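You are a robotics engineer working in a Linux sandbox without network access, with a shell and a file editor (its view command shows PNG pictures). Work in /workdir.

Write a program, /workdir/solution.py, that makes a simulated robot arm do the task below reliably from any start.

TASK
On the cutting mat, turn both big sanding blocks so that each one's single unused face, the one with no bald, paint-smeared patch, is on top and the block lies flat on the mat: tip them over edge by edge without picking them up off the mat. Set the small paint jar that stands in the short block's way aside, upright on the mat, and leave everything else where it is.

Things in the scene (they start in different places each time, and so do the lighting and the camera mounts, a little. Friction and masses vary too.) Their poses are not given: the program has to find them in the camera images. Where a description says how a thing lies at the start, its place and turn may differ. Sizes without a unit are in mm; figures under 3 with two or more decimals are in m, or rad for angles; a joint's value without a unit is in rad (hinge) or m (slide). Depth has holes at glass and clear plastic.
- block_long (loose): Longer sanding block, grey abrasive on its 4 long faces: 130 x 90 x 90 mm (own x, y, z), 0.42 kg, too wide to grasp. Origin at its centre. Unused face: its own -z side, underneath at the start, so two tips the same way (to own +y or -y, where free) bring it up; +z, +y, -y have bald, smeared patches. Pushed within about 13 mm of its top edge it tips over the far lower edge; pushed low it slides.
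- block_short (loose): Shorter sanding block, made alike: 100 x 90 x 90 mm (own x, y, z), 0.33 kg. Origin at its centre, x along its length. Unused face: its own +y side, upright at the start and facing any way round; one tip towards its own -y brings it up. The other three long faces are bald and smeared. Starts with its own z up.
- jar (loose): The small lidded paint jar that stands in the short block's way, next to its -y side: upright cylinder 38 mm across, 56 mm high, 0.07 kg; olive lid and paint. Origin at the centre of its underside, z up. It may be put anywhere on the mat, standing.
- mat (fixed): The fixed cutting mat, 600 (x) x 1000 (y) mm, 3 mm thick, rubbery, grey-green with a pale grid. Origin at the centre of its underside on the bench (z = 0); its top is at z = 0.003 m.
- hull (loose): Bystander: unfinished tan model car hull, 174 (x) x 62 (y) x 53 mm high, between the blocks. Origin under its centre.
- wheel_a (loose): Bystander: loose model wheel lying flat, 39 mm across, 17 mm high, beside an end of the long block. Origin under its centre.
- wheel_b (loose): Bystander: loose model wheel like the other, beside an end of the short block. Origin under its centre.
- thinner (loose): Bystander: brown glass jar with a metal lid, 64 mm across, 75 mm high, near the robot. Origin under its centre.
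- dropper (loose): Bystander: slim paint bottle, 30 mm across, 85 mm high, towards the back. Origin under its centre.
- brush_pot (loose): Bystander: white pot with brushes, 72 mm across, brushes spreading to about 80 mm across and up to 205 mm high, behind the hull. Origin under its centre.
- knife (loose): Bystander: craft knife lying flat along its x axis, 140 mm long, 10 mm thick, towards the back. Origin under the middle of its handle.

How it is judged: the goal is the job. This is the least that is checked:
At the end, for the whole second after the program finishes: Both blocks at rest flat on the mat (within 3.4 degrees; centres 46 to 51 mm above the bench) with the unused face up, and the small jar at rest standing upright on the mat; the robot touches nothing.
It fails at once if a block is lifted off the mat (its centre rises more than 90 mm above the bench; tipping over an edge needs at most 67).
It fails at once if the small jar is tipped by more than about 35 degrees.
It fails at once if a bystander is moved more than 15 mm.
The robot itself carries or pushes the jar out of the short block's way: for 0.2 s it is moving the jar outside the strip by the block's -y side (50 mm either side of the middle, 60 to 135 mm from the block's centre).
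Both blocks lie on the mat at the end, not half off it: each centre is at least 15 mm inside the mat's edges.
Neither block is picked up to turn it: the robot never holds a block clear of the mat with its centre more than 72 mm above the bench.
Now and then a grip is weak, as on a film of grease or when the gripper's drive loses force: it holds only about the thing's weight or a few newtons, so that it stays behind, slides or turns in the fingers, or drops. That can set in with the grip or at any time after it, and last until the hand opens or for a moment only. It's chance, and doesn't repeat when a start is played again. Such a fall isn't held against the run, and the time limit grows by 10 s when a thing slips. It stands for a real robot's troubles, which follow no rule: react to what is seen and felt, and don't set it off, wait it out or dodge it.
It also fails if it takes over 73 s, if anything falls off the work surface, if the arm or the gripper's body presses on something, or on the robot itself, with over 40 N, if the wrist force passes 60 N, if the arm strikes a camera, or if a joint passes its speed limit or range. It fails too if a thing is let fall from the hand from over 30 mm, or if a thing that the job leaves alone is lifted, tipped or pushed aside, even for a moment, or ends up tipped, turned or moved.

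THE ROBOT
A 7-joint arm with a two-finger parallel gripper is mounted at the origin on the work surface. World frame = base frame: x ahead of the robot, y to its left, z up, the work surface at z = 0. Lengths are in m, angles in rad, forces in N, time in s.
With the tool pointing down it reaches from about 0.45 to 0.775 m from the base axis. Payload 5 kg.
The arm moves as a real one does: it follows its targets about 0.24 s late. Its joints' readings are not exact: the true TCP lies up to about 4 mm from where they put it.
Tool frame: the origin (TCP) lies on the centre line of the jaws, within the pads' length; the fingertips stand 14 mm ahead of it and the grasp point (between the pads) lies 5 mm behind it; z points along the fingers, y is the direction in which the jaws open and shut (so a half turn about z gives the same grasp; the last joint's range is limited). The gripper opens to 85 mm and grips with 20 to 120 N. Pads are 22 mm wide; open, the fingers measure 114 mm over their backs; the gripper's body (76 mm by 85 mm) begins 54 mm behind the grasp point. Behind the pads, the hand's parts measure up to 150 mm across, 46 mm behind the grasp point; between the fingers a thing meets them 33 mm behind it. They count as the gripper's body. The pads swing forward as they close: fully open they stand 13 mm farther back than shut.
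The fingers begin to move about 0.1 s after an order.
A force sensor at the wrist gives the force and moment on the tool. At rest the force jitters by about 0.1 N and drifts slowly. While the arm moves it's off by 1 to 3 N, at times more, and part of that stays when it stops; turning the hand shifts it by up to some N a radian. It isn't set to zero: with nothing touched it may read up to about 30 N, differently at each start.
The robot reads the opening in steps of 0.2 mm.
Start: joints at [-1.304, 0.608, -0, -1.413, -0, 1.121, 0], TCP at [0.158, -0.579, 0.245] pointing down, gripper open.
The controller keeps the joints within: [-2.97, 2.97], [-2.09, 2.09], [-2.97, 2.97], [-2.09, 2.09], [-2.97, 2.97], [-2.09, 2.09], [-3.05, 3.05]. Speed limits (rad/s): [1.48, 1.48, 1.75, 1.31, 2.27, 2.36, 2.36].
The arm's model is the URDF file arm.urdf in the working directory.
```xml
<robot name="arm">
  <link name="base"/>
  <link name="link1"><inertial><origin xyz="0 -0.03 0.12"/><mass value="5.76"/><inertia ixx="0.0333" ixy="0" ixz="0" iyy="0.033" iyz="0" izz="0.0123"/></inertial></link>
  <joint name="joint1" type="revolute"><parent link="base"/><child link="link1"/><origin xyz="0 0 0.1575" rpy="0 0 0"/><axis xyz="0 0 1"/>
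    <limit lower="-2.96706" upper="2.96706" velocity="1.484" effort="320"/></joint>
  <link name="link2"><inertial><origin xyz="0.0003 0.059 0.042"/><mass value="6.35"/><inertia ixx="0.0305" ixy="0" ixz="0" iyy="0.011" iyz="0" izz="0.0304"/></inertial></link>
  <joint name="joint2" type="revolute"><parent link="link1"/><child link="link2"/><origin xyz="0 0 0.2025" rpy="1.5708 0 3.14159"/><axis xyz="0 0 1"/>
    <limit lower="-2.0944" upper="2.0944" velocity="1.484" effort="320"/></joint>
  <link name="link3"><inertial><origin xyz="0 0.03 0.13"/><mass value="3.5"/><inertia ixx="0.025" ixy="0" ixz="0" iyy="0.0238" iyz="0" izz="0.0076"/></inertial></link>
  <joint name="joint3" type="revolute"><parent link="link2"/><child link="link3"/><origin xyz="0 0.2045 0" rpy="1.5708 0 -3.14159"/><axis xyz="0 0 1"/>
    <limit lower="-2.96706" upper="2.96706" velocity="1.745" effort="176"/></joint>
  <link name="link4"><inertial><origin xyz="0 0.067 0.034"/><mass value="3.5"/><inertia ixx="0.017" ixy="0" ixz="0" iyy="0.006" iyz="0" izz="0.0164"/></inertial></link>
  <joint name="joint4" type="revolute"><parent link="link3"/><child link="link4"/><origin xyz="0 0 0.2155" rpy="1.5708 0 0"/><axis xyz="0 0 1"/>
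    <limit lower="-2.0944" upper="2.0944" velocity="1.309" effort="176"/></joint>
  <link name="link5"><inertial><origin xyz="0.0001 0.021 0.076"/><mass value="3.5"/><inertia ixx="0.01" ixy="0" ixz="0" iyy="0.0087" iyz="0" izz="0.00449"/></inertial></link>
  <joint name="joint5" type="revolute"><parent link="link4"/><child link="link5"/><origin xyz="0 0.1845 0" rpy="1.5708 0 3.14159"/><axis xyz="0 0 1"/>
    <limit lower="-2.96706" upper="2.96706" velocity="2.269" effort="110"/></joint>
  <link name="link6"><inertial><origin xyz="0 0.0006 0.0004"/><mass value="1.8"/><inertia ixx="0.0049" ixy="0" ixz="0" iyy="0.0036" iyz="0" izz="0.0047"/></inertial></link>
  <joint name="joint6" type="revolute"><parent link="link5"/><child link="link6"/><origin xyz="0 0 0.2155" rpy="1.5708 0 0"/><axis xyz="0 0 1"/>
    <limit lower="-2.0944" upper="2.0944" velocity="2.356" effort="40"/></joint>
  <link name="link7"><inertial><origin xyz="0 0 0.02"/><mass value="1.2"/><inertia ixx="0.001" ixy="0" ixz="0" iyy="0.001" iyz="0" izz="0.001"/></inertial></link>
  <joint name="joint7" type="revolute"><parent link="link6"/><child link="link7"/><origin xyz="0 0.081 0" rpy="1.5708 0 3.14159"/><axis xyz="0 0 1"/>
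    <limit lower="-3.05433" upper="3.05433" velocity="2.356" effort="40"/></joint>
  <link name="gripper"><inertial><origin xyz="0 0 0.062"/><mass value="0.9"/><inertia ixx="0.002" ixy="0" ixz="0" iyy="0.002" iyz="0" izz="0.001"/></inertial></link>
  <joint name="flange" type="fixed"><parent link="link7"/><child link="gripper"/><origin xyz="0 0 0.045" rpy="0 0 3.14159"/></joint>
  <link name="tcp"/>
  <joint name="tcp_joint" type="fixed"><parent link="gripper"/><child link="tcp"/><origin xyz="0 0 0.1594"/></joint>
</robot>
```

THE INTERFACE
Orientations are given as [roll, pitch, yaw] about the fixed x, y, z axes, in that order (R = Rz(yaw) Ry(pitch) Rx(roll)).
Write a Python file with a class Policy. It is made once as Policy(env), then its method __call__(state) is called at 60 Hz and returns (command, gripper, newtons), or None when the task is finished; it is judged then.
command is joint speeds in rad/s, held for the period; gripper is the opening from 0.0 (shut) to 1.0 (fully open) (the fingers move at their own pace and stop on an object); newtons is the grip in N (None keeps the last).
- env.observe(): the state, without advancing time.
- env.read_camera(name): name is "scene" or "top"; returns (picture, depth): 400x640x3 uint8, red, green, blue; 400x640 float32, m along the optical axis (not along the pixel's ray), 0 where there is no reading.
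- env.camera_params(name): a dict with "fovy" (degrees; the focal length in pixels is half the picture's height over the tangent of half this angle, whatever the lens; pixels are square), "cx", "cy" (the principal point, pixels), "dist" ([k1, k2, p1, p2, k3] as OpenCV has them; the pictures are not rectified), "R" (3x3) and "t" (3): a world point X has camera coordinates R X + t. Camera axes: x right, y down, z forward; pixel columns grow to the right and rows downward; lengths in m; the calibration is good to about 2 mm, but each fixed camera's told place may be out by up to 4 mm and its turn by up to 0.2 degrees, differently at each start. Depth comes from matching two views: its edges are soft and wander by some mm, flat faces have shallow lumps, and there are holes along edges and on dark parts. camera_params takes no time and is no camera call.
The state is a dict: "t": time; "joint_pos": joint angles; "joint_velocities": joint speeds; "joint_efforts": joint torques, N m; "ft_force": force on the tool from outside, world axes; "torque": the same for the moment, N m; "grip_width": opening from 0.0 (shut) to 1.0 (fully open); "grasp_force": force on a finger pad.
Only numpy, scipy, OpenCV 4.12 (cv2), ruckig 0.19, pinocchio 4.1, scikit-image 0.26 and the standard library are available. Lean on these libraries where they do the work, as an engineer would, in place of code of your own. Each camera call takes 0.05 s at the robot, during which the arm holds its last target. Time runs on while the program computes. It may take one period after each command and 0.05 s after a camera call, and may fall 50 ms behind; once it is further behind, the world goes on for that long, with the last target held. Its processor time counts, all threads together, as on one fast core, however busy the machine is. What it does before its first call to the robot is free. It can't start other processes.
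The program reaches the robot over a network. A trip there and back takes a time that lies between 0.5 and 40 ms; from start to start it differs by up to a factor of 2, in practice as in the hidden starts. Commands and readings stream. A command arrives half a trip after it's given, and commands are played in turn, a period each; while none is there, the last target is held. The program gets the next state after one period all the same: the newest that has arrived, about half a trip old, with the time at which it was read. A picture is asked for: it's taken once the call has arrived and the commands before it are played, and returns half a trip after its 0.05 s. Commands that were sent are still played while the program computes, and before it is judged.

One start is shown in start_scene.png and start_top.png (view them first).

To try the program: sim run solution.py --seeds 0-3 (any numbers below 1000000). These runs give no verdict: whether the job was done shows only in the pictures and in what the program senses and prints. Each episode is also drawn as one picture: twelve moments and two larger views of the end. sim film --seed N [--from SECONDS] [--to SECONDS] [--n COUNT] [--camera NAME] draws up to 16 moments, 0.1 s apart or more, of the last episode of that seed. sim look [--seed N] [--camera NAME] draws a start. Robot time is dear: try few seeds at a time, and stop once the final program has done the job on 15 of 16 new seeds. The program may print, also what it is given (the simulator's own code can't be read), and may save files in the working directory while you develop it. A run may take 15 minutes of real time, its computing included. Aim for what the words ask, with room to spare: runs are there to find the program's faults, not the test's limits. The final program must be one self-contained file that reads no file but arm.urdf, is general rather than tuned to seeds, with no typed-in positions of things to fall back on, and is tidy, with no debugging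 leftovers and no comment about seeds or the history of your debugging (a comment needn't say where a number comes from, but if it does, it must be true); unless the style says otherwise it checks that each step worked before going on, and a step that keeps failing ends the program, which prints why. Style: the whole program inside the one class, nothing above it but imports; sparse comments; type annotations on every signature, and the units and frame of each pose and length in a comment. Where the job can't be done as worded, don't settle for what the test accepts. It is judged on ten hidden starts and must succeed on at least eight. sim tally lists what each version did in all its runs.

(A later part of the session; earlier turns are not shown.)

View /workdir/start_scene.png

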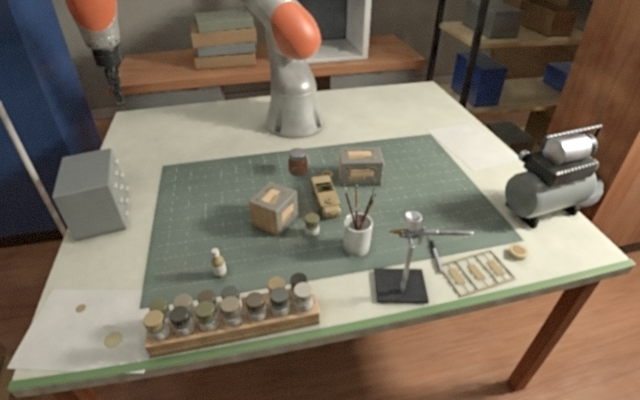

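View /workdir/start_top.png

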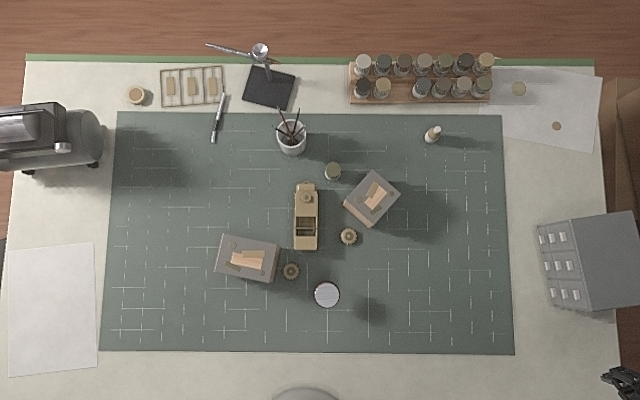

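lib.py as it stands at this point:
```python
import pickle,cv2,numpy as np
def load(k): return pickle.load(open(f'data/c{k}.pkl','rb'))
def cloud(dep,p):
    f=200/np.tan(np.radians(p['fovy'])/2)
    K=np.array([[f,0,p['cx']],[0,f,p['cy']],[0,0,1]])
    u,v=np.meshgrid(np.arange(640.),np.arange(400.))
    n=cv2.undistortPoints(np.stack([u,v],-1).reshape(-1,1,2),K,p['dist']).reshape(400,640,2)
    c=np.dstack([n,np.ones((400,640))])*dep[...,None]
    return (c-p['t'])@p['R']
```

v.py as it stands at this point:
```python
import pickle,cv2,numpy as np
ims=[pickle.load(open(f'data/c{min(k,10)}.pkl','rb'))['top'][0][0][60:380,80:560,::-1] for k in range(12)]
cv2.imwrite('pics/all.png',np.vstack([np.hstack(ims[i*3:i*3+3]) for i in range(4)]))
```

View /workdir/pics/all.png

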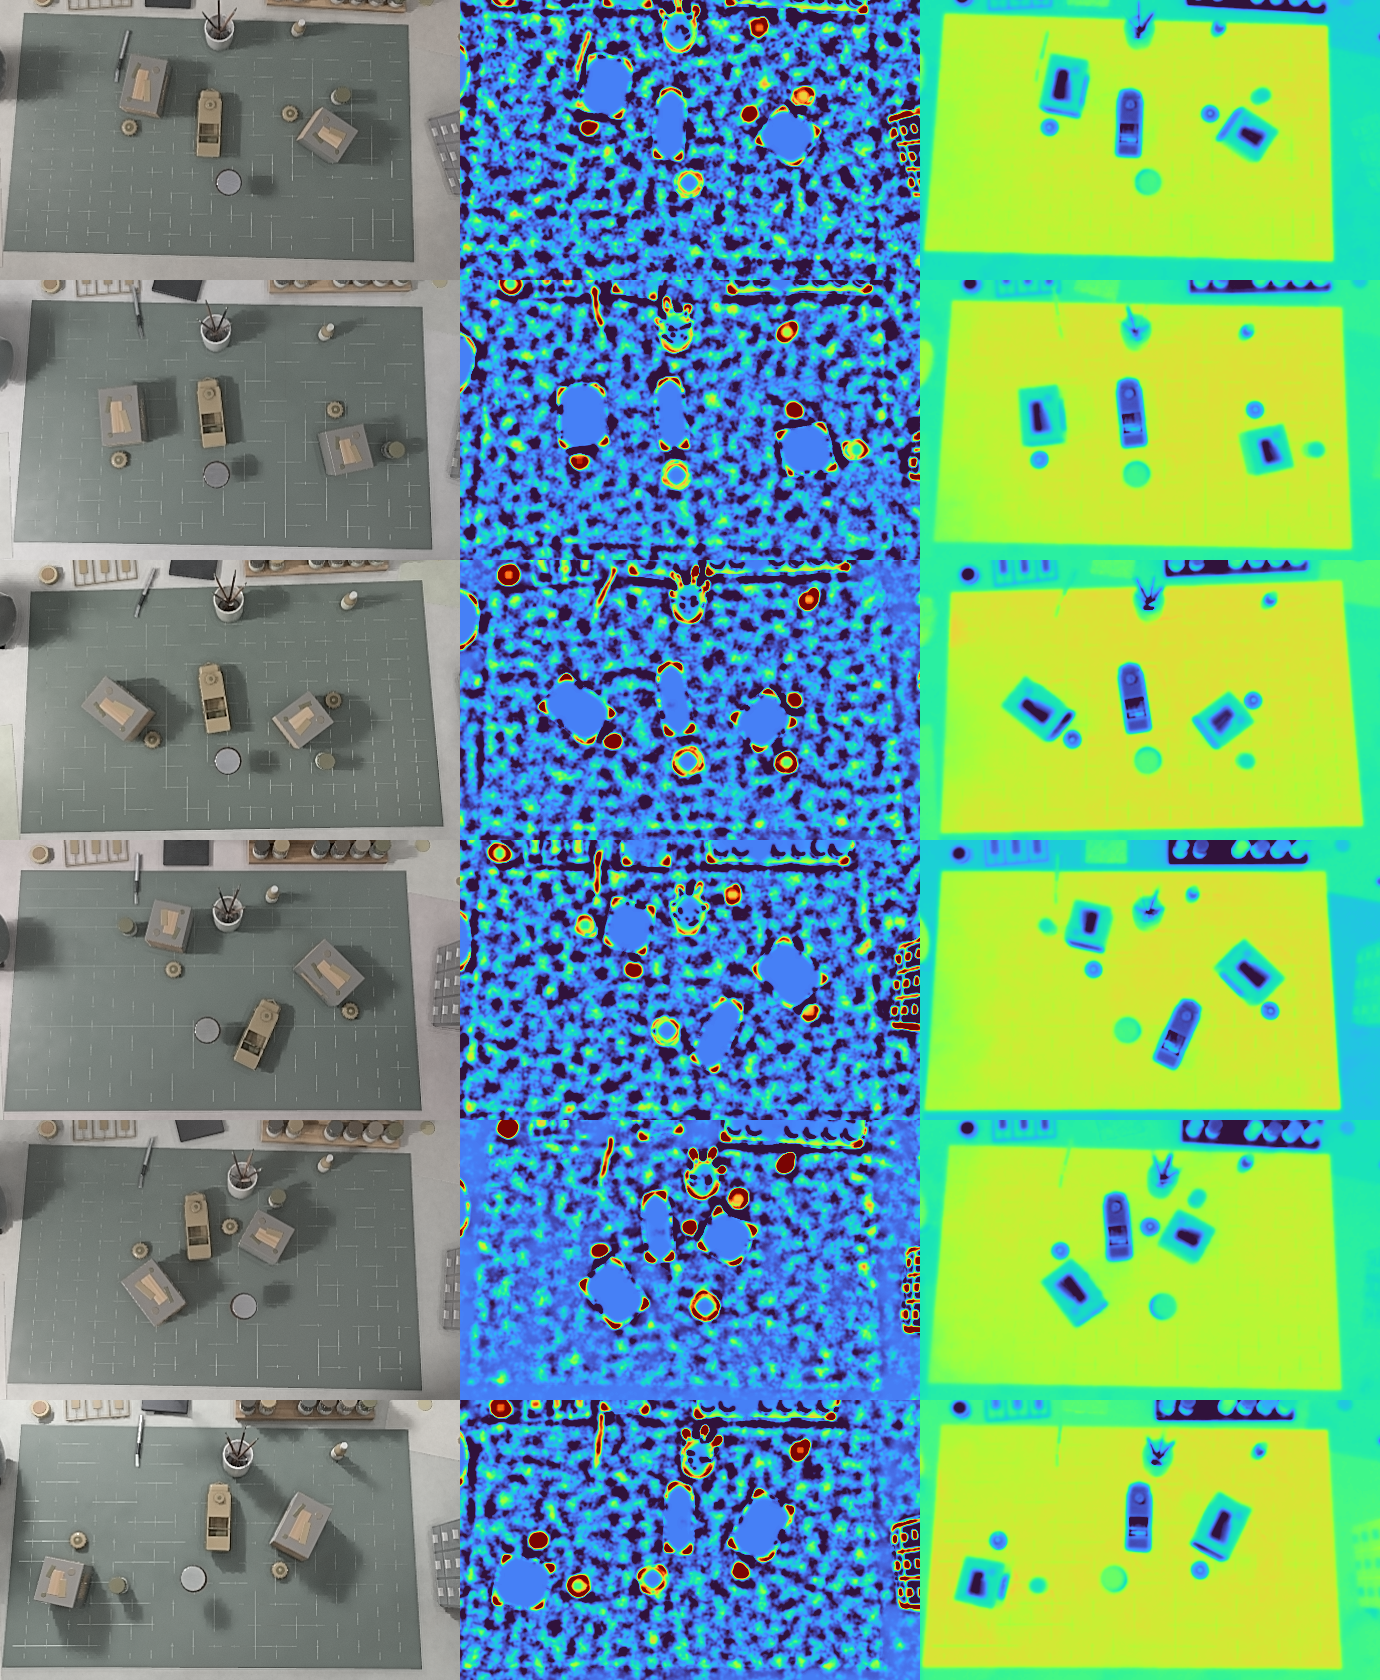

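```bash
cd /workdir; cat > solution.py <<'E'
from collections.abc import Callable, Generator
from dataclasses import dataclass, replace
from itertools import product
from typing import Any

import cv2
import numpy as np
import pinocchio as pin
import ruckig
from scipy import ndimage, optimize, sparse
from scipy.spatial import ConvexHull
from scipy.spatial.transform import Rotation


class Policy:
    """Sets the jar aside, then tips both blocks until their unused faces are up.

    Every action is planned from a fresh look with the top camera and checked by the next one.
    Lengths are in m, angles in rad, forces in N, times in s. Poses are in the world frame unless noted.
    """

    Command = tuple[np.ndarray, float, float]
    Script = Generator[Command, None, Any]

    class Failure(Exception):
        pass

    @dataclass
    class Block:
        name: str
        length: float  # m
        goal: int  # tips along `axis`, modulo 4, that bring the unused face up
        centre: np.ndarray  # world xy, m
        axis: np.ndarray  # world xy unit vector across the block's length
        tips: int = 0

    @dataclass
    class Push:
        start: np.ndarray  # block centre before, world xy, m
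        end: np.ndarray  # block centre after, world xy, m
        tips: int  # +1 or -1 along the block's axis, 0 for a slide
        rotation: np.ndarray  # tool orientation, world
        path: np.ndarray  # TCP positions, world, m

    DT = 1 / 60  # s
    MAT_TOP = 0.003  # world z, m
    MAT_HALF = np.array([0.3, 0.5])  # mat frame xy, m
    SIDE = 0.09  # block cross-section, m
    JAR_RADIUS, JAR_HEIGHT = 0.019, 0.056  # m
    KNIFE_LENGTH = 0.14  # m
    BRUSH_TOP = 0.215  # world z, m

    STROKE = 0.085  # full jaw opening, m
    FINGERTIP, PAD_HALF = 0.014, 0.011  # tool z and x of the fingertips' edge, m
    WRIST_TO_TCP, SHOULDER_Z, UPPER_ARM, FOREARM = 0.2854, 0.36, 0.42, 0.40  # m
    WRIST_RANGE = (0.43, 0.77)  # from the base axis, m
    TRAVEL_Z = 0.27  # TCP world z, m
    PARK_AZIMUTH, PARK_RADIUS = 1.2, 0.55  # about the base axis: rad, m

    GRASP_Z = 0.033  # TCP world z, m
    GRIP_FORCE = 20.0  # N
    JAR_OPENING, SLIDE_OPENING = 0.07, 0.055  # m
    STANDOFF = 0.022  # fingers to block face before a push, m
    TIP_HEIGHTS = (0.071, 0.078)  # first and last contact up the pushed face, block frame, m
    TIP_ANGLE = np.radians(58)  # past the balance point at 45 degrees
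    SLIDE_Z = 0.022  # contact, world z, m
    BUMP_FORCE = 20.0  # N

    CELL = 0.003  # map cell, m
    MAP_ORIGIN = np.array([0.1, -0.7])  # world xy of cell (0, 0), m
    MAP_SHAPE = (300, 467)
    LAYERS = np.r_[0.005:0.11:0.01, 0.13, 0.16, 0.19, 0.22]  # world z of the clearance maps, m
    LATTICE = 0.015  # spacing of the block positions searched, m

    def __init__(self, env: Any) -> None:
        self.model = pin.buildModelFromUrdf("arm.urdf")
        self.data = self.model.createData()
        self.tcp = self.model.getFrameId("tcp")
        self.max_speed = 0.75 * self.model.velocityLimit  # rad/s
        self.cells = self.MAP_ORIGIN + self.CELL * np.moveaxis(np.indices(self.MAP_SHAPE), 0, -1)  # world xy, m
        self.env = env
        self._calibrate(env.camera_params("top"))
        self.state = env.observe()
        self.target = np.array(self.state["joint_pos"])  # rad
        self.opening = self.STROKE  # m
        self.force_zero = np.zeros(3)  # world, N
        self.mat_centre, self.mat_axes = np.zeros(2), np.eye(2)  # world xy, m; unit vectors as columns
        self.bystanders = np.zeros(self.MAP_SHAPE, np.float32)  # world z of their tops, m
        self.blocks: list[Policy.Block] = []
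        self.jar = np.zeros(2)  # world xy, m
        self.script = self._job()

    def __call__(self, state: dict) -> Command | None:
        self.state = state
        try:
            return next(self.script, None)
        except self.Failure as failure:
            print(f"Stopped at {state['t']:.1f} s: {failure}")
            return None

    # ---- The job

    def _job(self) -> Script:
        self._survey()
        order, lanes = self._plan_job()
        yield from self._set_jar_aside(lanes)
        for block in order:
            yield from self._turn(block)
        for block in self.blocks:
            if self._shows_patch(block):
                raise self.Failure(f"the {block.name} block still shows a worn face")
        yield from self._settle()
        print(f"Done at {self.state['t']:.1f} s: both unused faces are up and the jar stands aside")

    def _set_jar_aside(self, lanes: np.ndarray) -> Script:
        for _ in range(4):
            rotation, spot, lift = self._plan_jar(lanes)
            carried = yield from self._carry_jar(rotation, spot, lift)
            yield from self._park()
            self._update(spot if carried else self.jar)
            if self._sample(lanes, self.jar) > self.JAR_RADIUS + 0.015:
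                return
            print("The jar is still in the way")
        raise self.Failure("the jar could not be set aside")

    def _turn(self, block: Block) -> Script:
        misses = 0
        for _ in range(9):
            if block.tips % 4 == block.goal:
                return
            _, pushes = self._plan_block(block, self.blocks, self.jar)
            if not pushes:
                raise self.Failure(f"no free way to turn the {block.name} block")
            push = pushes[0]
            yield from self._push(push)
            yield from self._park()
            self._update(self.jar)
            tips = round((block.centre - push.start) @ block.axis / self.SIDE) if push.tips else 0
            block.tips += tips
            if tips != push.tips or np.linalg.norm(block.centre - push.end) > 0.03:
                print(f"The {block.name} block did not go where it was pushed")
                misses += 1
                if misses == 3:
                    break
        if block.tips % 4 != block.goal:
            raise self.Failure(f"the {block.name} block does not turn as planned")

    def _carry_jar(self, rotation: np.ndarray, spot: np.ndarray, lift: float) -> Script:
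        """Takes the jar to `spot` (world xy, m), `lift` (m) above the mat. Returns whether it stayed in the hand."""
        grasp = np.r_[self.jar, self.GRASP_Z]  # TCP, world, m
        self.opening = self.JAR_OPENING
        held = yield from self._descend(grasp, rotation)
        if held:
            yield from self._set_jaws(0.0)
            held = not self._jar_lost()
        if held:
            over = self.GRASP_Z + lift  # world z, m
            yield from self._follow([np.r_[self.jar, over]], 0.1, self._carry_fault)
            yield from self._settle(0.003)
            held = yield from self._follow([np.r_[spot, over]], 0.1, self._carry_fault)
            yield from self._settle()
            here = self._pose(self.target).translation[:2]  # world xy, m
            yield from self._follow([np.r_[here, self.GRASP_Z + 0.01]], 0.1, self._bumped)
            self.force_zero = self.state["ft_force"]
            yield from self._follow([np.r_[here, self.GRASP_Z + 0.0005]], 0.015, self._touched_down)
            yield from self._settle(0.0005)
        if not held:
            print("The jar was missed or slipped")
        yield from self._set_jaws(self.JAR_OPENING)
        yield from self._rise()
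        return held

    def _push(self, push: Push) -> Script:
        self.opening = 0.0 if push.tips else self.SLIDE_OPENING
        if (yield from self._descend(push.path[0], push.rotation)):
            yield from self._follow(push.path[1:], 0.07, self._bumped)
            yield from self._settle(0.002)
            if not push.tips:
                back = 0.01 * self._unit(push.path[0] - push.path[-1])  # world, m
                yield from self._follow([self._pose(self.target).translation + back], 0.1)
                yield from self._settle(0.003)
        yield from self._rise()

    # ---- What is felt

    def _bumped(self) -> bool:
        return np.linalg.norm(self.state["ft_force"] - self.force_zero) > self.BUMP_FORCE

    def _touched_down(self) -> bool:
        return self.state["ft_force"][2] - self.force_zero[2] > 5.0

    def _jar_lost(self) -> bool:
        return abs(self.state["grip_width"] * self.STROKE - 2 * self.JAR_RADIUS) > 0.007

    def _carry_fault(self) -> bool:
        return self._jar_lost() or self._bumped()

    # ---- Motion

    def _pose(self, joints: np.ndarray) -> pin.SE3:
        pin.framesForwardKinematics(self.model, self.data, joints)
        return self.data.oMf[self.tcp].copy()

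    def _solve(self, position: np.ndarray, rotation: np.ndarray, joints: np.ndarray) -> np.ndarray:
        """Joint angles near `joints` for a TCP pose (world, m), with joint 3 left as it is."""
        free = [0, 1, 3, 4, 5, 6]
        joints = joints.copy()
        for _ in range(60):
            pose = self._pose(joints)
            error = np.r_[position - pose.translation, pin.log3(rotation @ pose.rotation.T)]
            if np.linalg.norm(error) < 1e-5:
                if np.all(np.abs(joints) < self.model.upperPositionLimit - 0.02):
                    return joints
                break
            jacobian = pin.computeFrameJacobian(self.model, self.data, joints, self.tcp, pin.LOCAL_WORLD_ALIGNED)
            step = np.linalg.lstsq(jacobian[:, free], error, rcond=1e-4)[0]
            joints[free] += step * min(1.0, 0.3 / np.abs(step).max())
        raise self.Failure(f"the arm cannot reach {position.round(3)}")

    def _send(self, joints: np.ndarray) -> Command:
        speed = np.clip((joints - self.target) / self.DT, -self.max_speed, self.max_speed)
        self.target = self.target + speed * self.DT
        return speed, self.opening / self.STROKE, self.GRIP_FORCE

    def _profile(self, start: np.ndarray, end: np.ndarray, speed: np.ndarray, accel: float) -> list[np.ndarray]:
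        """Jerk-limited samples from rest to rest, one per period, in the units of the arguments."""
        count = len(start)
        request, trajectory = ruckig.InputParameter(count), ruckig.Trajectory(count)
        request.current_position, request.target_position = list(start), list(end)
        request.max_velocity = list(speed)
        request.max_acceleration, request.max_jerk = [accel] * count, [10 * accel] * count
        ruckig.Ruckig(count).calculate(request, trajectory)
        times = np.arange(self.DT, trajectory.duration, self.DT)
        return [np.array(trajectory.at_time(t)[0]) for t in times] + [end]

    def _travel(self, xy: np.ndarray, rotation: np.ndarray) -> Script:
        """Swings to `xy` (world, m) at travel height, with whichever half turn of the hand is nearer."""
        guess = np.array([np.arctan2(xy[1], xy[0]), 0.6, 0.0, -1.4, 0.0, 1.14, 0.0])
        if self._pose(guess).rotation[:, 0] @ rotation[:, 0] < 0:
            rotation = rotation * [-1, -1, 1]
        goal = self._solve(np.r_[xy, self.TRAVEL_Z], rotation, guess)
        for joints in self._profile(self.target, goal, self.max_speed, 3.5):
            yield self._send(joints)

    def _follow(self, points: Any, speed: float, stop: Callable[[], bool] | None = None) -> Script:
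        """Takes the TCP through `points` (world, m) at up to `speed` (m/s). Returns False if `stop` cut it short."""
        pose = self._pose(self.target)
        corners = np.vstack([pose.translation, points])
        along = np.r_[0, np.cumsum(np.linalg.norm(np.diff(corners, axis=0), axis=1))]  # m
        knots = np.linspace(0, along[-1] + 1e-6, int(along[-1] / 0.004) + 2)
        path = [self.target]
        for knot in knots[1:]:
            path.append(self._solve(np.array([np.interp(knot, along, c) for c in corners.T]), pose.rotation, path[-1]))
        path = np.array(path)
        load = np.abs(np.diff(path, axis=0) / self.max_speed).max() / knots[1]  # share of the joint speeds per m/s
        for (done,) in self._profile(knots[:1], knots[-1:], np.array([speed / max(1.0, load * speed)]), 1.0):
            if stop and stop():
                self.target = yield from self._halt()
                return False
            yield self._send(np.array([np.interp(done, knots, joint) for joint in path.T]))
        return True

    def _halt(self) -> Script:
        """Draws the target, which leads the arm, back to where the arm is now."""
        joints = np.array(self.state["joint_pos"])
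        while np.abs(joints - self.target).max() > 1e-9:
            yield self._send(joints)
        return joints

    def _settle(self, tolerance: float = 0.001) -> Script:
        """Waits until the TCP is within `tolerance` (m) of its target."""
        goal = self._pose(self.target).translation
        for _ in range(45):
            if np.linalg.norm(self._pose(np.array(self.state["joint_pos"])).translation - goal) < tolerance:
                return
            yield self._send(self.target)

    def _set_jaws(self, opening: float) -> Script:
        """Orders `opening` (m) and waits for the fingers to stop."""
        self.opening = opening
        widths = []  # m
        while len(widths) < 20 or (np.ptp(widths[-8:]) > 0.0003 and len(widths) < 120):
            yield self._send(self.target)
            widths.append(self.state["grip_width"] * self.STROKE)

    def _descend(self, position: np.ndarray, rotation: np.ndarray) -> Script:
        """Lowers the TCP onto `position` (world, m) from straight above. Returns whether the way was free."""
        yield from self._travel(position[:2], rotation)
        yield from self._settle(0.02)
        self.force_zero = self.state["ft_force"]
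        free = yield from self._follow([position], 0.2, self._bumped)
        yield from self._settle()
        return free and not self._bumped()

    def _rise(self) -> Script:
        yield from self._follow([np.r_[self._pose(self.target).translation[:2], self.TRAVEL_Z]], 0.35)
        yield from self._settle(0.03)

    def _park(self) -> Script:
        """Swings out of the camera's view of the mat, to the nearer side."""
        azimuth = np.copysign(self.PARK_AZIMUTH, self.target[0])
        outward = np.array([np.cos(azimuth), np.sin(azimuth)])
        yield from self._travel(self.PARK_RADIUS * outward, self._tool_rotations(outward, [0], [0])[0])
        yield from self._settle(0.03)

    # ---- Geometry

    @staticmethod
    def _unit(vector: np.ndarray) -> np.ndarray:
        return vector / np.linalg.norm(vector)

    @staticmethod
    def _across(direction: np.ndarray) -> np.ndarray:
        return np.array([-direction[1], direction[0]])

    def _footprint(self, block: Block, count: int = 2) -> np.ndarray:
        """A grid of `count` by `count` points under the block, from its centre (world axes, m)."""
        grid = np.array(list(product(np.linspace(-0.5, 0.5, count), repeat=2)))
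        return grid @ np.array([self.SIDE * block.axis, block.length * self._across(block.axis)])

    def _jar_rim(self) -> np.ndarray:
        """Points round the jar, from its centre (world axes, m)."""
        angles = np.linspace(0, 2 * np.pi, 16, endpoint=False)
        return self.JAR_RADIUS * np.c_[np.cos(angles), np.sin(angles)]

    def _inside_mat(self, xy: np.ndarray) -> np.ndarray:
        """How far (m) points (world xy, m) lie inside the mat's edges."""
        return (self.MAT_HALF - np.abs((xy - self.mat_centre) @ self.mat_axes)).min(-1)

    def _index(self, xy: np.ndarray) -> tuple[np.ndarray, np.ndarray]:
        """Map rows and columns of points (world xy, m)."""
        row, column = ((xy[..., i] - self.MAP_ORIGIN[i]) / self.CELL + 0.5 for i in (0, 1))
        return row.astype(int).clip(0, self.MAP_SHAPE[0] - 1), column.astype(int).clip(0, self.MAP_SHAPE[1] - 1)

    def _sample(self, image: np.ndarray, xy: np.ndarray) -> np.ndarray:
        return image[self._index(xy)]

    def _mask(self, xy: np.ndarray) -> np.ndarray:
        """The map cells within the convex hull of points (world xy, m)."""
        hull = cv2.convexHull(np.column_stack(self._index(xy)[::-1]).astype(np.int32))
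        return cv2.fillConvexPoly(np.zeros(self.MAP_SHAPE, np.uint8), hull, 1) > 0

    def _distance_to(self, mask: np.ndarray) -> np.ndarray:
        """Distance (m) of every map cell from the mask."""
        return self.CELL * cv2.distanceTransform((~mask).astype(np.uint8), cv2.DIST_L2, 5)

    def _tool_rotations(self, forward: np.ndarray, leans: Any, rolls: Any) -> np.ndarray:
        """Downward tool orientations (world) with tool x along `forward`, for each lean and roll in degrees.

        A positive lean points the fingers towards `forward`; a roll points them sideways.
        """
        down = np.column_stack([np.r_[forward, 0], np.r_[-self._across(forward), 0], [0, 0, -1]])
        return down @ Rotation.from_euler("yx", list(product(leans, rolls)), degrees=True).as_matrix()

    def _hand(self, opening: float) -> np.ndarray:
        """Points on the outline of the hand and wrist (tool frame, m) at a jaw opening (m)."""
        backs = opening / 2 + 0.0145
        sections = [  # z, half extent in x, half extent in y
            (self.FINGERTIP, self.PAD_HALF, backs),
            (-0.030, 0.020, (backs + 0.075) / 2),
            (-0.051, 0.020, 0.075),
            (-0.059, 0.038, 0.043),
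            (-0.160, 0.050, 0.050),
            (-0.220, 0.070, 0.070),
        ]
        ring = [(i, j) for i, j in product((-1, 0, 1), repeat=2) if i or j]
        return np.array([(i * x, j * y, z) for z, x, y in sections for i, j in ring])

    def _reachable(self, tcp: np.ndarray, rotation: np.ndarray) -> np.ndarray:
        """Whether TCP positions (world, m) keep the elbow in range and the wrist clear of its singularity."""
        wrist = tcp - self.WRIST_TO_TCP * rotation[:, 2]
        radius, rise = np.hypot(wrist[..., 0], wrist[..., 1]) + 1e-9, wrist[..., 2] - self.SHOULDER_Z
        span = np.hypot(radius, rise)
        cosine = (span**2 + self.FOREARM**2 - self.UPPER_ARM**2) / (2 * self.FOREARM * span)
        forearm_slant = np.arcsin(cosine.clip(-1, 1)) + np.arctan2(rise, radius)
        tool_slant = np.arcsin(wrist[..., :2] @ rotation[:2, 2] / radius)
        return (radius > self.WRIST_RANGE[0]) & (radius < self.WRIST_RANGE[1]) & (forearm_slant - tool_slant > 0.2)

    # ---- Planning

    def _clearances(self, blocks: list[Block], jar: np.ndarray | None) -> np.ndarray:
        """For each layer, the distance (m) of every map cell from whatever stands higher than the layer."""
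        heights = self.bystanders.copy()
        for block in blocks:
            heights[self._mask(block.centre + self._footprint(block))] = self.MAT_TOP + self.SIDE
        if jar is not None:
            heights[self._mask(jar + self._jar_rim())] = self.MAT_TOP + self.JAR_HEIGHT
        return np.array([self._distance_to(heights > layer) for layer in self.LAYERS])

    def _room(self, clearances: np.ndarray, xy: np.ndarray, points: np.ndarray) -> np.ndarray:
        """Least clearance (m) of a body's `points` (world, m) when shifted by each of `xy` (world, m)."""
        layers = (np.searchsorted(self.LAYERS, points[:, 2] - 0.007) - 1).clip(0)
        shifted = xy.astype(np.float32)[..., None, :] + points[:, :2].astype(np.float32)
        return clearances[(layers, *self._index(shifted))].min(-1)

    @staticmethod
    def _risk(room: np.ndarray) -> np.ndarray:
        """The cost of a clearance (m), on the scale where one push costs 1."""
        return np.where(room < 0.005, np.inf, 4 * (np.maximum(0.025 - room, 0) / 0.02) ** 2)

    def _hand_cost(
        self, clearances: np.ndarray, xy: np.ndarray, path: np.ndarray, rotation: np.ndarray, opening: float
    ) -> np.ndarray:
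        """The cost of having the TCP at the points of `path` (world, m) shifted by each of `xy` (world, m)."""
        tcp = np.concatenate([xy, 0 * xy[..., :1]], -1)[..., None, :] + path
        able = self._reachable(tcp, rotation).all(-1)
        points = (path[:, None] + self._hand(opening) @ rotation.T).reshape(-1, 3)
        cost = np.full(able.shape, np.inf)
        cost[able] = self._risk(self._room(clearances, xy[able], points))
        return cost

    def _push_path(self, direction: np.ndarray, ahead: np.ndarray, z: np.ndarray, rotation: np.ndarray) -> np.ndarray:
        """TCP positions (world axes, m) that put the fingertips' leading edge at `ahead` along `direction` and `z`."""
        return np.c_[np.outer(ahead, direction), z] - rotation @ [self.PAD_HALF, 0, self.FINGERTIP]

    def _tip_path(self, direction: np.ndarray, rotation: np.ndarray, count: int) -> np.ndarray:
        """TCP positions (world axes, m, from under the block's centre) that tip it over its far lower edge.

        The fingertips follow the pushed face round that edge and creep up it, so that friction lifts the face.
        """
        angle = np.linspace(0, self.TIP_ANGLE, count)
        height = np.linspace(*self.TIP_HEIGHTS, count)
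        overhang = np.arcsin(-rotation[:2, 2] @ direction)  # fingers leaning over the block meet its top edge first
        depth = self.SIDE + (self.SIDE - height) * np.tan(np.maximum(overhang - angle, 0))
        ahead = self.SIDE / 2 - depth * np.cos(angle) + height * np.sin(angle)
        z = self.MAT_TOP + depth * np.sin(angle) + height * np.cos(angle)
        return self._push_path(direction, np.r_[ahead[0] - self.STANDOFF, ahead], np.r_[z[0], z], rotation)

    def _slide_path(self, direction: np.ndarray, rotation: np.ndarray, face: float, distance: float) -> np.ndarray:
        """TCP positions (world axes, m, from under the block's centre) that slide it `distance` by a face `face` behind."""
        ahead = np.array([-self.STANDOFF, distance]) - face
        return self._push_path(direction, ahead, np.full(2, self.SLIDE_Z), rotation)

    def _plan_block(self, block: Block, blocks: list[Block], jar: np.ndarray | None) -> tuple[float, list[Push]]:
        """The cheapest series of tips, and of slides where room is short, that turns the block."""
        clearances = self._clearances([other for other in blocks if other.name != block.name], jar)
        basis = np.array([block.axis, self._across(block.axis)])
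        steps = np.moveaxis(np.mgrid[-20:21, -14:15], 0, -1)
        centres = block.centre + self.LATTICE * steps @ basis  # world xy, m
        footprint = self._footprint(block, 11)
        rest = self._risk(self._room(clearances, centres, np.c_[footprint, np.zeros(len(footprint))]))
        overhang = -self._inside_mat(centres[..., None, :] + self._footprint(block)).min(-1)  # m
        rest += np.where(self._inside_mat(centres) < 0.04, np.inf, 30 * overhang.clip(0))

        def at(values: np.ndarray, offset: np.ndarray, outside: float = np.inf) -> np.ndarray:
            return ndimage.shift(values, -offset, order=0, cval=outside)

        moves = []  # lattice offset, tips, tool orientations, cost of each orientation from each lattice point
        for step in np.array([(1, 0), (-1, 0), (0, 1), (0, -1)]):
            direction = step @ basis
            if step[0]:
                offset = step * round(self.SIDE / self.LATTICE)
                rotations = self._tool_rotations(direction, (0, 12, 24, -10, -20), (0, 15, -15))
                landing = at(rest, offset)
                free = np.isfinite(landing)
                cost = np.full((len(rotations), *rest.shape), np.inf)
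                for option, rotation in zip(cost, rotations):
                    path = self._tip_path(direction, rotation, 3)[[0, 2, 3]]
                    option[free] = self._hand_cost(clearances, centres[free], path, rotation, 0.0)
                    option += 1 + landing + 0.5 * np.arccos(-rotation[2, 2].clip(-1, 1))
                moves.append((offset, int(step[0]), rotations, cost))
            face = (self.SIDE if step[0] else block.length) / 2  # m
            rotations = self._tool_rotations(direction, (17, 26), (0,))
            hand = np.array([
                self._hand_cost(clearances, centres, self._slide_path(direction, r, face, 0), r, self.SLIDE_OPENING)
                for r in rotations
            ])
            worst = hand
            for count in range(1, 15):
                worst = np.maximum(worst, [at(np.maximum(option, rest), count * step) for option in hand])
                moves.append((count * step, 0, rotations, 1.3 + 0.04 * count + worst))

        nodes = np.arange(rest.size).reshape(rest.shape)
        sources, targets, weights = [], [], []
        for offset, tips, _, cost in moves:
            best = cost.min(0)
            valid = np.isfinite(best)
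            for turn in range(4):
                sources.append(turn * rest.size + nodes[valid])
                targets.append((turn + tips) % 4 * rest.size + nodes[valid] + offset @ (rest.shape[1], 1))
                weights.append(best[valid])
        edges = np.concatenate(weights), (np.concatenate(sources), np.concatenate(targets))
        graph = sparse.csr_array(edges, shape=(4 * rest.size,) * 2)
        first = block.tips % 4 * rest.size + rest.size // 2
        totals, previous = sparse.csgraph.dijkstra(graph, indices=first, return_predecessors=True)
        node = block.goal * rest.size + totals.reshape(4, -1)[block.goal].argmin()
        total, pushes = totals[node], []
        while previous[node] >= 0:
            before, after = (np.array(np.unravel_index(n, (4, *rest.shape))) for n in (previous[node], node))
            _, tips, rotations, cost = next(
                m for m in moves if (m[0] == after[1:] - before[1:]).all() and (before[0] + m[1]) % 4 == after[0]
            )
            rotation = rotations[cost[:, before[1], before[2]].argmin()]
            start, end = centres[before[1], before[2]], centres[after[1], after[2]]
            direction = self._unit(end - start)
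            if tips:
                path = self._tip_path(direction, rotation, 20)
            else:
                face = (self.SIDE if before[1] != after[1] else block.length) / 2
                path = self._slide_path(direction, rotation, face, np.linalg.norm(end - start))
            pushes.insert(0, self.Push(start, end, tips, rotation, path + np.r_[start, 0]))
            node = previous[node]
        return total, pushes

    def _plan_job(self) -> tuple[list[Block], np.ndarray]:
        """The order in which to turn the blocks, and each map cell's distance (m) from the ground they will need."""
        options = []
        for first, second in (self.blocks, self.blocks[::-1]):
            cost, pushes = self._plan_block(first, [second], None)
            if pushes:
                more_cost, more = self._plan_block(second, [replace(first, centre=pushes[-1].end)], None)
                if more:
                    options.append((cost + more_cost, [first, second], [pushes, more]))
                    if cost + more_cost < len(pushes + more) + 1 and all(push.tips for push in pushes + more):
                        break
        if not options:
            raise self.Failure("there is no room to turn both blocks")
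        _, order, plans = options[np.argmin([option[0] for option in options])]
        needed = np.zeros(self.MAP_SHAPE, bool)
        for block, pushes in zip(order, plans):
            corners = self._footprint(block)
            for push in pushes:
                behind = push.start - 0.04 * self._unit(push.end - push.start)  # room for the fingers
                needed |= self._mask(np.vstack([behind + corners, push.end + corners]))
        short = self.blocks[0]
        needed |= self._mask(short.centre + self.SIDE * short.axis + self._footprint(short))
        return order, self._distance_to(needed)

    def _plan_jar(self, lanes: np.ndarray) -> tuple[np.ndarray, np.ndarray, float]:
        """Tool orientation (world), a spot for the jar (world xy, m) and the height to carry it at (m)."""
        clearances = self._clearances(self.blocks, None)
        angles = np.radians(np.arange(0, 360, 15))
        headings = np.c_[np.cos(angles), np.sin(angles)]
        distances = np.arange(0, 0.3, 0.015)  # m
        spots = self.jar + headings[:, None] * distances[:, None]
        rim = np.c_[self._jar_rim(), np.zeros(16)]
        standing = self._risk(self._room(clearances, spots, rim) - 0.01) + 3 * distances
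        standing += self._risk((self._sample(lanes, spots) - self.JAR_RADIUS - 0.02) * 0.6)
        standing[(self._inside_mat(spots) < 0.05) | (distances < 0.04)] = np.inf
        best, choice = np.inf, None
        for lift, extra in ((0.01, 0.0), (0.11, 5.0)):
            if extra >= best:
                break
            jar_cost = self._risk(self._room(clearances, spots, rim + [0, 0, lift]))
            for forward in headings[:12]:
                for rotation in self._tool_rotations(forward, (0, 10, -10, 20, -20), (0,)):
                    low, high = (
                        self._hand_cost(clearances, spots, np.array([[0, 0, z]]), rotation, self.JAR_OPENING)
                        for z in (self.GRASP_Z, self.GRASP_Z + lift)
                    )
                    cost = extra + standing + low[0, 0] + low + np.arccos(-rotation[2, 2].clip(-1, 1))
                    cost += np.maximum.accumulate(np.maximum(high, jar_cost), axis=1)
                    cost += 2 * (headings @ forward)[:, None] ** 2  # along the jaws' axis the pads keep it upright
                    if cost.min() < best:
                        best, choice = cost.min(), (rotation, spots.reshape(-1, 2)[cost.argmin()], lift)
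        if choice is None:
            raise self.Failure("there is no free way to move the jar")
        return choice

    # ---- What is seen

    def _calibrate(self, camera: dict) -> None:
        focal = 200 / np.tan(np.radians(camera["fovy"]) / 2)  # pixels
        matrix = np.array([[focal, 0, camera["cx"]], [0, focal, camera["cy"]], [0, 0, 1]])
        rotation, shift, distortion = (np.asarray(camera[key], float) for key in ("R", "t", "dist"))
        pixels = np.indices((400, 640))[::-1].reshape(2, -1).T.astype(np.float32)
        normalised = cv2.undistortPoints(pixels[:, None].copy(), matrix, distortion).reshape(400, 640, 2)
        self.eye = -rotation.T @ shift  # world, m
        self.rays = np.dstack([normalised, np.ones((400, 640))]) @ rotation  # world, per m of depth
        self.ground = self._meet(self.rays, self.MAT_TOP)  # where each pixel's ray meets the mat, world xy, m
        origin = rotation @ np.r_[self.MAP_ORIGIN, self.MAT_TOP] + shift  # camera frame, m
        to_camera = np.column_stack([self.CELL * rotation[:, 1], self.CELL * rotation[:, 0], origin])
        self.map_pixels = cv2.initUndistortRectifyMap(
            matrix, distortion, np.linalg.inv(to_camera), np.eye(3), self.MAP_SHAPE[::-1], cv2.CV_32FC1
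        )

    def _meet(self, rays: np.ndarray, z: Any) -> np.ndarray:
        """Where rays from the camera reach height `z` (world xy, m)."""
        return self.eye[:2] + rays[..., :2] * ((z - self.eye[2]) / rays[..., 2])[..., None]

    def _to_map(self, image: np.ndarray) -> np.ndarray:
        return cv2.remap(image.astype(np.float32), *self.map_pixels, cv2.INTER_LINEAR, borderMode=cv2.BORDER_REPLICATE)

    def _seen_at(self, xy: np.ndarray, height: float) -> np.ndarray:
        """Where on the mat (world xy, m) the camera sees points at `xy` (world, m) that are `height` (m) above it."""
        return self._meet(np.c_[xy, np.full(len(xy), self.MAT_TOP + height)] - self.eye, self.MAT_TOP)

    def _silhouette(self, outline: np.ndarray, height: float) -> np.ndarray:
        """Corners (world xy, m) of the part of the mat hidden by a prism with this outline and height (m)."""
        points = np.vstack([outline, self._seen_at(outline, height)])
        return points[ConvexHull(points).vertices]

    def _look(self) -> None:
        """Maps greenness relative to the mat, which shadows do not change, and each pixel's world z (m)."""
        pictures, depths = zip(*(self.env.read_camera("top") for _ in range(3)))
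        colour = self._to_map(np.mean(pictures, 0, dtype=np.float32))
        green = (colour[..., 1] - colour[..., 0]) / (colour.sum(-1) + 1)
        green = cv2.GaussianBlur(green, (0, 0), 0.8)
        within_reach = (np.linalg.norm(self.cells, axis=-1) < self.WRIST_RANGE[1]) & (self.cells[..., 0] > 0.3)
        self.green = green - np.median(green[within_reach])

        readings = np.count_nonzero(depths, axis=0)
        z = self.eye[2] + self.rays[..., 2] * np.sum(depths, 0) / np.maximum(readings, 1)
        basis = np.dstack([self.ground, np.ones_like(z)])
        coarse = np.s_[::4, ::4]
        on_mat = (self._sample(self.green, self.ground[coarse]) > -0.008) & (np.abs(z[coarse]) < 0.02)
        plane = np.linalg.lstsq(basis[coarse][on_mat], z[coarse][on_mat] - self.MAT_TOP, rcond=None)[0]
        self.z = cv2.medianBlur(np.where(readings > 0, z - basis @ plane, self.MAT_TOP).astype(np.float32), 3)

    def _find_mat(self) -> None:
        labels, count = ndimage.label(ndimage.binary_opening(self.green > -0.015, iterations=3))
        if not count:
            raise self.Failure("the mat is not in view")
        largest = labels == np.bincount(labels.ravel())[1:].argmax() + 1
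        centre, size, degrees = cv2.minAreaRect(self.cells[largest].astype(np.float32))
        angle = np.radians(degrees + 90 * (size[0] > size[1]))
        if np.abs(np.sort(size) - 2 * self.MAT_HALF).max() > 0.05:
            raise self.Failure("the mat is not recognised")
        self.mat_centre, self.mat_axes = np.array(centre), Rotation.from_euler("z", angle).as_matrix()[:2, :2]

    def _find_tops(self, height: float, sides: tuple[float, float]) -> list[tuple[np.ndarray, np.ndarray, float]]:
        """Flat tops `height` (m) above the mat with sides in the given range (m).

        For each: its centre (world xy, m), the direction of its shorter side (world) and its area (m^2).
        """
        top = self.MAT_TOP + height
        labels, _ = ndimage.label(cv2.morphologyEx(np.uint8(self.z > top - 0.02), cv2.MORPH_OPEN, np.ones((5, 5))))
        found = []
        for label, window in enumerate(ndimage.find_objects(labels), 1):
            region = labels[window] == label
            if abs(np.percentile(self.z[window][region], 70) - top) > 0.008:
                continue
            centre, size, degrees = cv2.minAreaRect(self._meet(self.rays[window][region], top).astype(np.float32))
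            if sides[0] < min(size) and max(size) < sides[1] and self._inside_mat(np.array(centre)) > 0:
                angle = np.radians(degrees + 90 * (size[0] > size[1]))
                found.append((np.array(centre), np.array([np.cos(angle), np.sin(angle)]), size[0] * size[1]))
        return found

    def _fit(self, centre: np.ndarray, outline: np.ndarray, height: float) -> tuple[np.ndarray, np.ndarray]:
        """Fits an upright prism's silhouette to the colour edges: its centre (world xy, m) and a 2x2 turn."""
        image = self.green.clip(-0.03, 0)

        def turn(angle: float) -> np.ndarray:
            return np.array([[np.cos(angle), -np.sin(angle)], [np.sin(angle), np.cos(angle)]])

        def misfit(change: np.ndarray) -> float:
            corners = self._silhouette(centre + change[:2] + outline @ turn(20 * change[2]).T, height)
            edges = np.roll(corners, -1, 0) - corners
            lengths = np.linalg.norm(edges, axis=1)
            outward = 0.003 * edges[:, ::-1] * [1, -1] / lengths[:, None]
            points = corners + np.linspace(0.1, 0.9, 12)[:, None, None] * edges
            cells = (np.array([points - outward, points + outward]) - self.MAP_ORIGIN) / self.CELL
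            inside, outside = ndimage.map_coordinates(image, np.moveaxis(cells, -1, 0), order=1)
            return (inside - outside).mean(0) @ lengths

        options = {"initial_simplex": np.vstack([np.zeros(3), 0.003 * np.eye(3)]), "xatol": 2e-4, "maxfev": 80}
        change = optimize.minimize(misfit, np.zeros(3), method="Nelder-Mead", options=options).x
        return centre + change[:2], turn(20 * change[2])

    def _find_blocks(self) -> list[tuple[np.ndarray, np.ndarray, float]]:
        """The short block's top, then the long one's."""
        tops = self._find_tops(self.SIDE, (0.08, 0.15))
        if len(tops) != 2:
            raise self.Failure(f"{len(tops)} blocks are seen lying flat on the mat instead of 2")
        return tops if tops[0][2] < tops[1][2] else tops[::-1]

    def _find_jar(self, near: np.ndarray) -> np.ndarray:
        """The standing jar's centre (world xy, m), given roughly where to expect it (world xy, m)."""
        lids = [top[0] for top in self._find_tops(self.JAR_HEIGHT, (0.026, 0.052))]
        if not lids:
            raise self.Failure("the jar is not seen standing on the mat")
        nearest = lids[np.linalg.norm(np.array(lids) - near, axis=1).argmin()]
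        return self._fit(nearest, self._jar_rim(), self.JAR_HEIGHT)[0]

    def _place(self, block: Block, centre: np.ndarray, side: np.ndarray) -> None:
        """Updates the block's pose from a top seen at `centre` (world xy, m) with a side along `side` (world)."""
        sides = np.array([side, -side, self._across(side), -self._across(side)])
        block.axis = sides[(sides @ block.axis).argmax()]
        block.centre, turn = self._fit(centre, self._footprint(block), self.SIDE)
        block.axis = turn @ block.axis

    def _survey(self) -> None:
        self._look()
        self._find_mat()
        short, long = self._find_blocks()
        self.jar = self._find_jar(short[0])
        self.blocks = [  # the jar marks the short block's -y side
            self.Block("short", 0.10, 1, short[0], self._unit(self.jar - short[0])),
            self.Block("long", 0.13, 2, long[0], long[1]),
        ]
        for block, (centre, side, _) in zip(self.blocks, (short, long)):
            self._place(block, centre, side)
        self._map_bystanders(np.ones(self.MAP_SHAPE, bool))
        self._map_knife()

    def _update(self, jar_near: np.ndarray) -> None:
        """Looks again; `jar_near` (world xy, m) is where the jar is expected."""
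        self._look()
        for block, (centre, side, _) in zip(self.blocks, self._find_blocks()):
            self._place(block, centre, side)
        self.jar = self._find_jar(jar_near)
        self._map_bystanders(self._inside_mat(self.cells) > 0.03)

    def _hidden(self) -> np.ndarray:
        """The map cells that the blocks and the jar, with their blurred edges, hide from the camera."""
        hidden = self._mask(self._silhouette(self.jar + self._jar_rim(), self.JAR_HEIGHT))
        for block in self.blocks:
            hidden |= self._mask(self._silhouette(block.centre + self._footprint(block), self.SIDE))
        return self._distance_to(hidden) < 0.013

    def _map_bystanders(self, region: np.ndarray) -> None:
        raised = self.z > self.MAT_TOP + 0.009
        raised[raised] = ~self._sample(self._hidden(), self.ground[raised])
        raised = cv2.morphologyEx(np.uint8(raised), cv2.MORPH_OPEN, np.ones((3, 3))) > 0
        heights = np.zeros(self.MAP_SHAPE, np.float32)
        np.maximum.at(heights, self._index(self._meet(self.rays[raised], self.z[raised])), self.z[raised])
        heights = cv2.morphologyEx(heights, cv2.MORPH_CLOSE, np.ones((3, 3)))
        # Depth misses much of the thin brushes, so all of their pot counts as being as high as they are.
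        tall = (heights > 0.115) & (self._inside_mat(self.cells) > -0.02)
        pot = self._distance_to(tall | (heights > 0.06) & (self._distance_to(tall) < 0.045)) < 0.007
        heights[pot] = np.maximum(heights[pot], self.BRUSH_TOP)
        self.bystanders[region] = np.maximum(self.bystanders, heights)[region]

    def _map_knife(self) -> None:
        """The knife is hardly above the depth noise: marks the strongest low ridge of its length."""
        z, inside = self._to_map(self.z), self._inside_mat(self.cells)
        bare = (self._distance_to(z > self.MAT_TOP + 0.012) > 0.009) & ~self._hidden()
        signal = z - self.MAT_TOP - 0.3 * self.green.clip(-0.015, 0) * (inside > 0.01)
        weight = bare.astype(np.float32)
        level = cv2.GaussianBlur(np.float32(signal * weight), (0, 0), 5) / (cv2.GaussianBlur(weight, (0, 0), 5) + 1e-6)
        ridge = np.float32((signal - level) * weight * (inside > -0.08))
        half = round(self.KNIFE_LENGTH / 2 / self.CELL)  # cells
        best, ends = -np.inf, None
        for angle in np.radians(np.arange(0, 180, 5)):
            reach = np.round(half * np.array([np.cos(angle), np.sin(angle)])).astype(int)  # rows, columns
            kernel = np.zeros((2 * half + 1,) * 2, np.float32)
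            cv2.line(kernel, (half - reach)[::-1].tolist(), (half + reach)[::-1].tolist(), 1.0, 2)
            score = np.where(inside > -0.03, cv2.filter2D(ridge, -1, kernel / kernel.sum()), -np.inf)
            if score.max() > best:
                best = score.max()
                ends = self.cells.reshape(-1, 2)[score.argmax()] + self.CELL * np.array([reach, -reach])
        knife = self._distance_to(self._mask(ends)) < 0.008
        self.bystanders[knife] = np.maximum(self.bystanders[knife], self.MAT_TOP + 0.01)

    def _shows_patch(self, block: Block) -> bool:
        """Whether the middle of the block's top is redder than its rim, as bald wood is than the abrasive."""
        grid = self._footprint(block, 21).reshape(21, 21, 2)
        middle, face = (
            self._sample(self.green, self._seen_at(block.centre + points.reshape(-1, 2), self.SIDE))
            for points in (grid[7:14, 6:15], grid[2:-2, 2:-2])
        )
        return np.percentile(face, 75) - np.median(middle) > 0.02
E
cat > off.py <<'E'
import sys,time,os
os.environ['OMP_NUM_THREADS']='1'
from lib import *
cv2.setNumThreads(1)
from solution import Policy
class Env:
    def __init__(s,d): s.d=d; s.i=0
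    def camera_params(s,n): return s.d[n+'_p']
    def observe(s): return s.d['st']
    def read_camera(s,n): s.i+=1; return s.d[n][s.i%len(s.d[n])]
ks=[int(a) for a in sys.argv[1:]] or [k for k in range(36) if k!=11]
out=[]
for k in ks:
    d=load(k); p=Policy(Env(d)); T=[time.process_time()]
    try:
        p._survey(); T.append(time.process_time())
        im=p._to_map(d['top'][0][0])[...,::-1].astype(np.uint8).copy()
        def poly(xy,c,closed=True): cv2.polylines(im,[np.round(((xy-p.MAP_ORIGIN)/p.CELL)[:,::-1]*16).astype(np.int32)],closed,c,1,cv2.LINE_AA,4)
        for th,c in ((0.005,(255,255,0)),(.2,(255,0,255))):
            cv2.drawContours(im,cv2.findContours(np.uint8(p.bystanders>th),0,1)[0],-1,c)
        for b in p.blocks: poly(p._silhouette(b.centre+p._footprint(b),.09),(0,255,0))
        poly(p._silhouette(p.jar+p._jar_rim(),.056),(0,255,0))
        order,lanes=p._plan_job(); T.append(time.process_time())
        R,spot,lift=p._plan_jar(lanes); T.append(time.process_time())
        poly(spot+p._jar_rim(),(0,255,255)); poly(np.array([p.jar-R[:2,1]*.05,p.jar+R[:2,1]*.05]),(0,255,255))
        s=p.blocks[0]; rel=p.jar-s.centre
        txt=f'{k} jar {rel@s.axis:.3f} {rel@p._across(s.axis):.3f} r{np.hypot(*p.jar):.2f} tilt {np.degrees(np.arccos(-R[2,2].clip(-1,1))):.0f} lift {lift} patch {[int(p._shows_patch(b)) for b in p.blocks]} mat {p.mat_centre.round(3)}'
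        p.jar=spot
        for b in order:
            c,ps=p._plan_block(b,p.blocks,p.jar)
            txt+=f' | {b.name} {c:.2f} '+' '.join(('T' if q.tips else f'S{np.linalg.norm(q.end-q.start):.3f}')+f'({np.degrees(np.arccos(-q.rotation[2,2].clip(-1,1))):.0f})' for q in ps)
            for q in ps: poly((q.end+p._footprint(b))[[0,1,3,2]],(0,0,255) if q.tips else (255,0,0))
            if ps: b.centre=ps[-1].end
        print(txt,np.diff(T).round(2))
    except Policy.Failure as e: print(k,'FAIL',e)
    o=im[::-1,::-1][30:290,50:-50].copy(); cv2.putText(o,str(k),(5,250),0,.6,(0,0,255),2); out.append(o)
while len(out)%5: out.append(out[0]*0)
cv2.imwrite('pics/all.png',np.vstack([np.hstack(out[i:i+5]) for i in range(0,len(out),5)]))
E
OMP_NUM_THREADS=1 OPENBLAS_NUM_THREADS=1 python off.py
```

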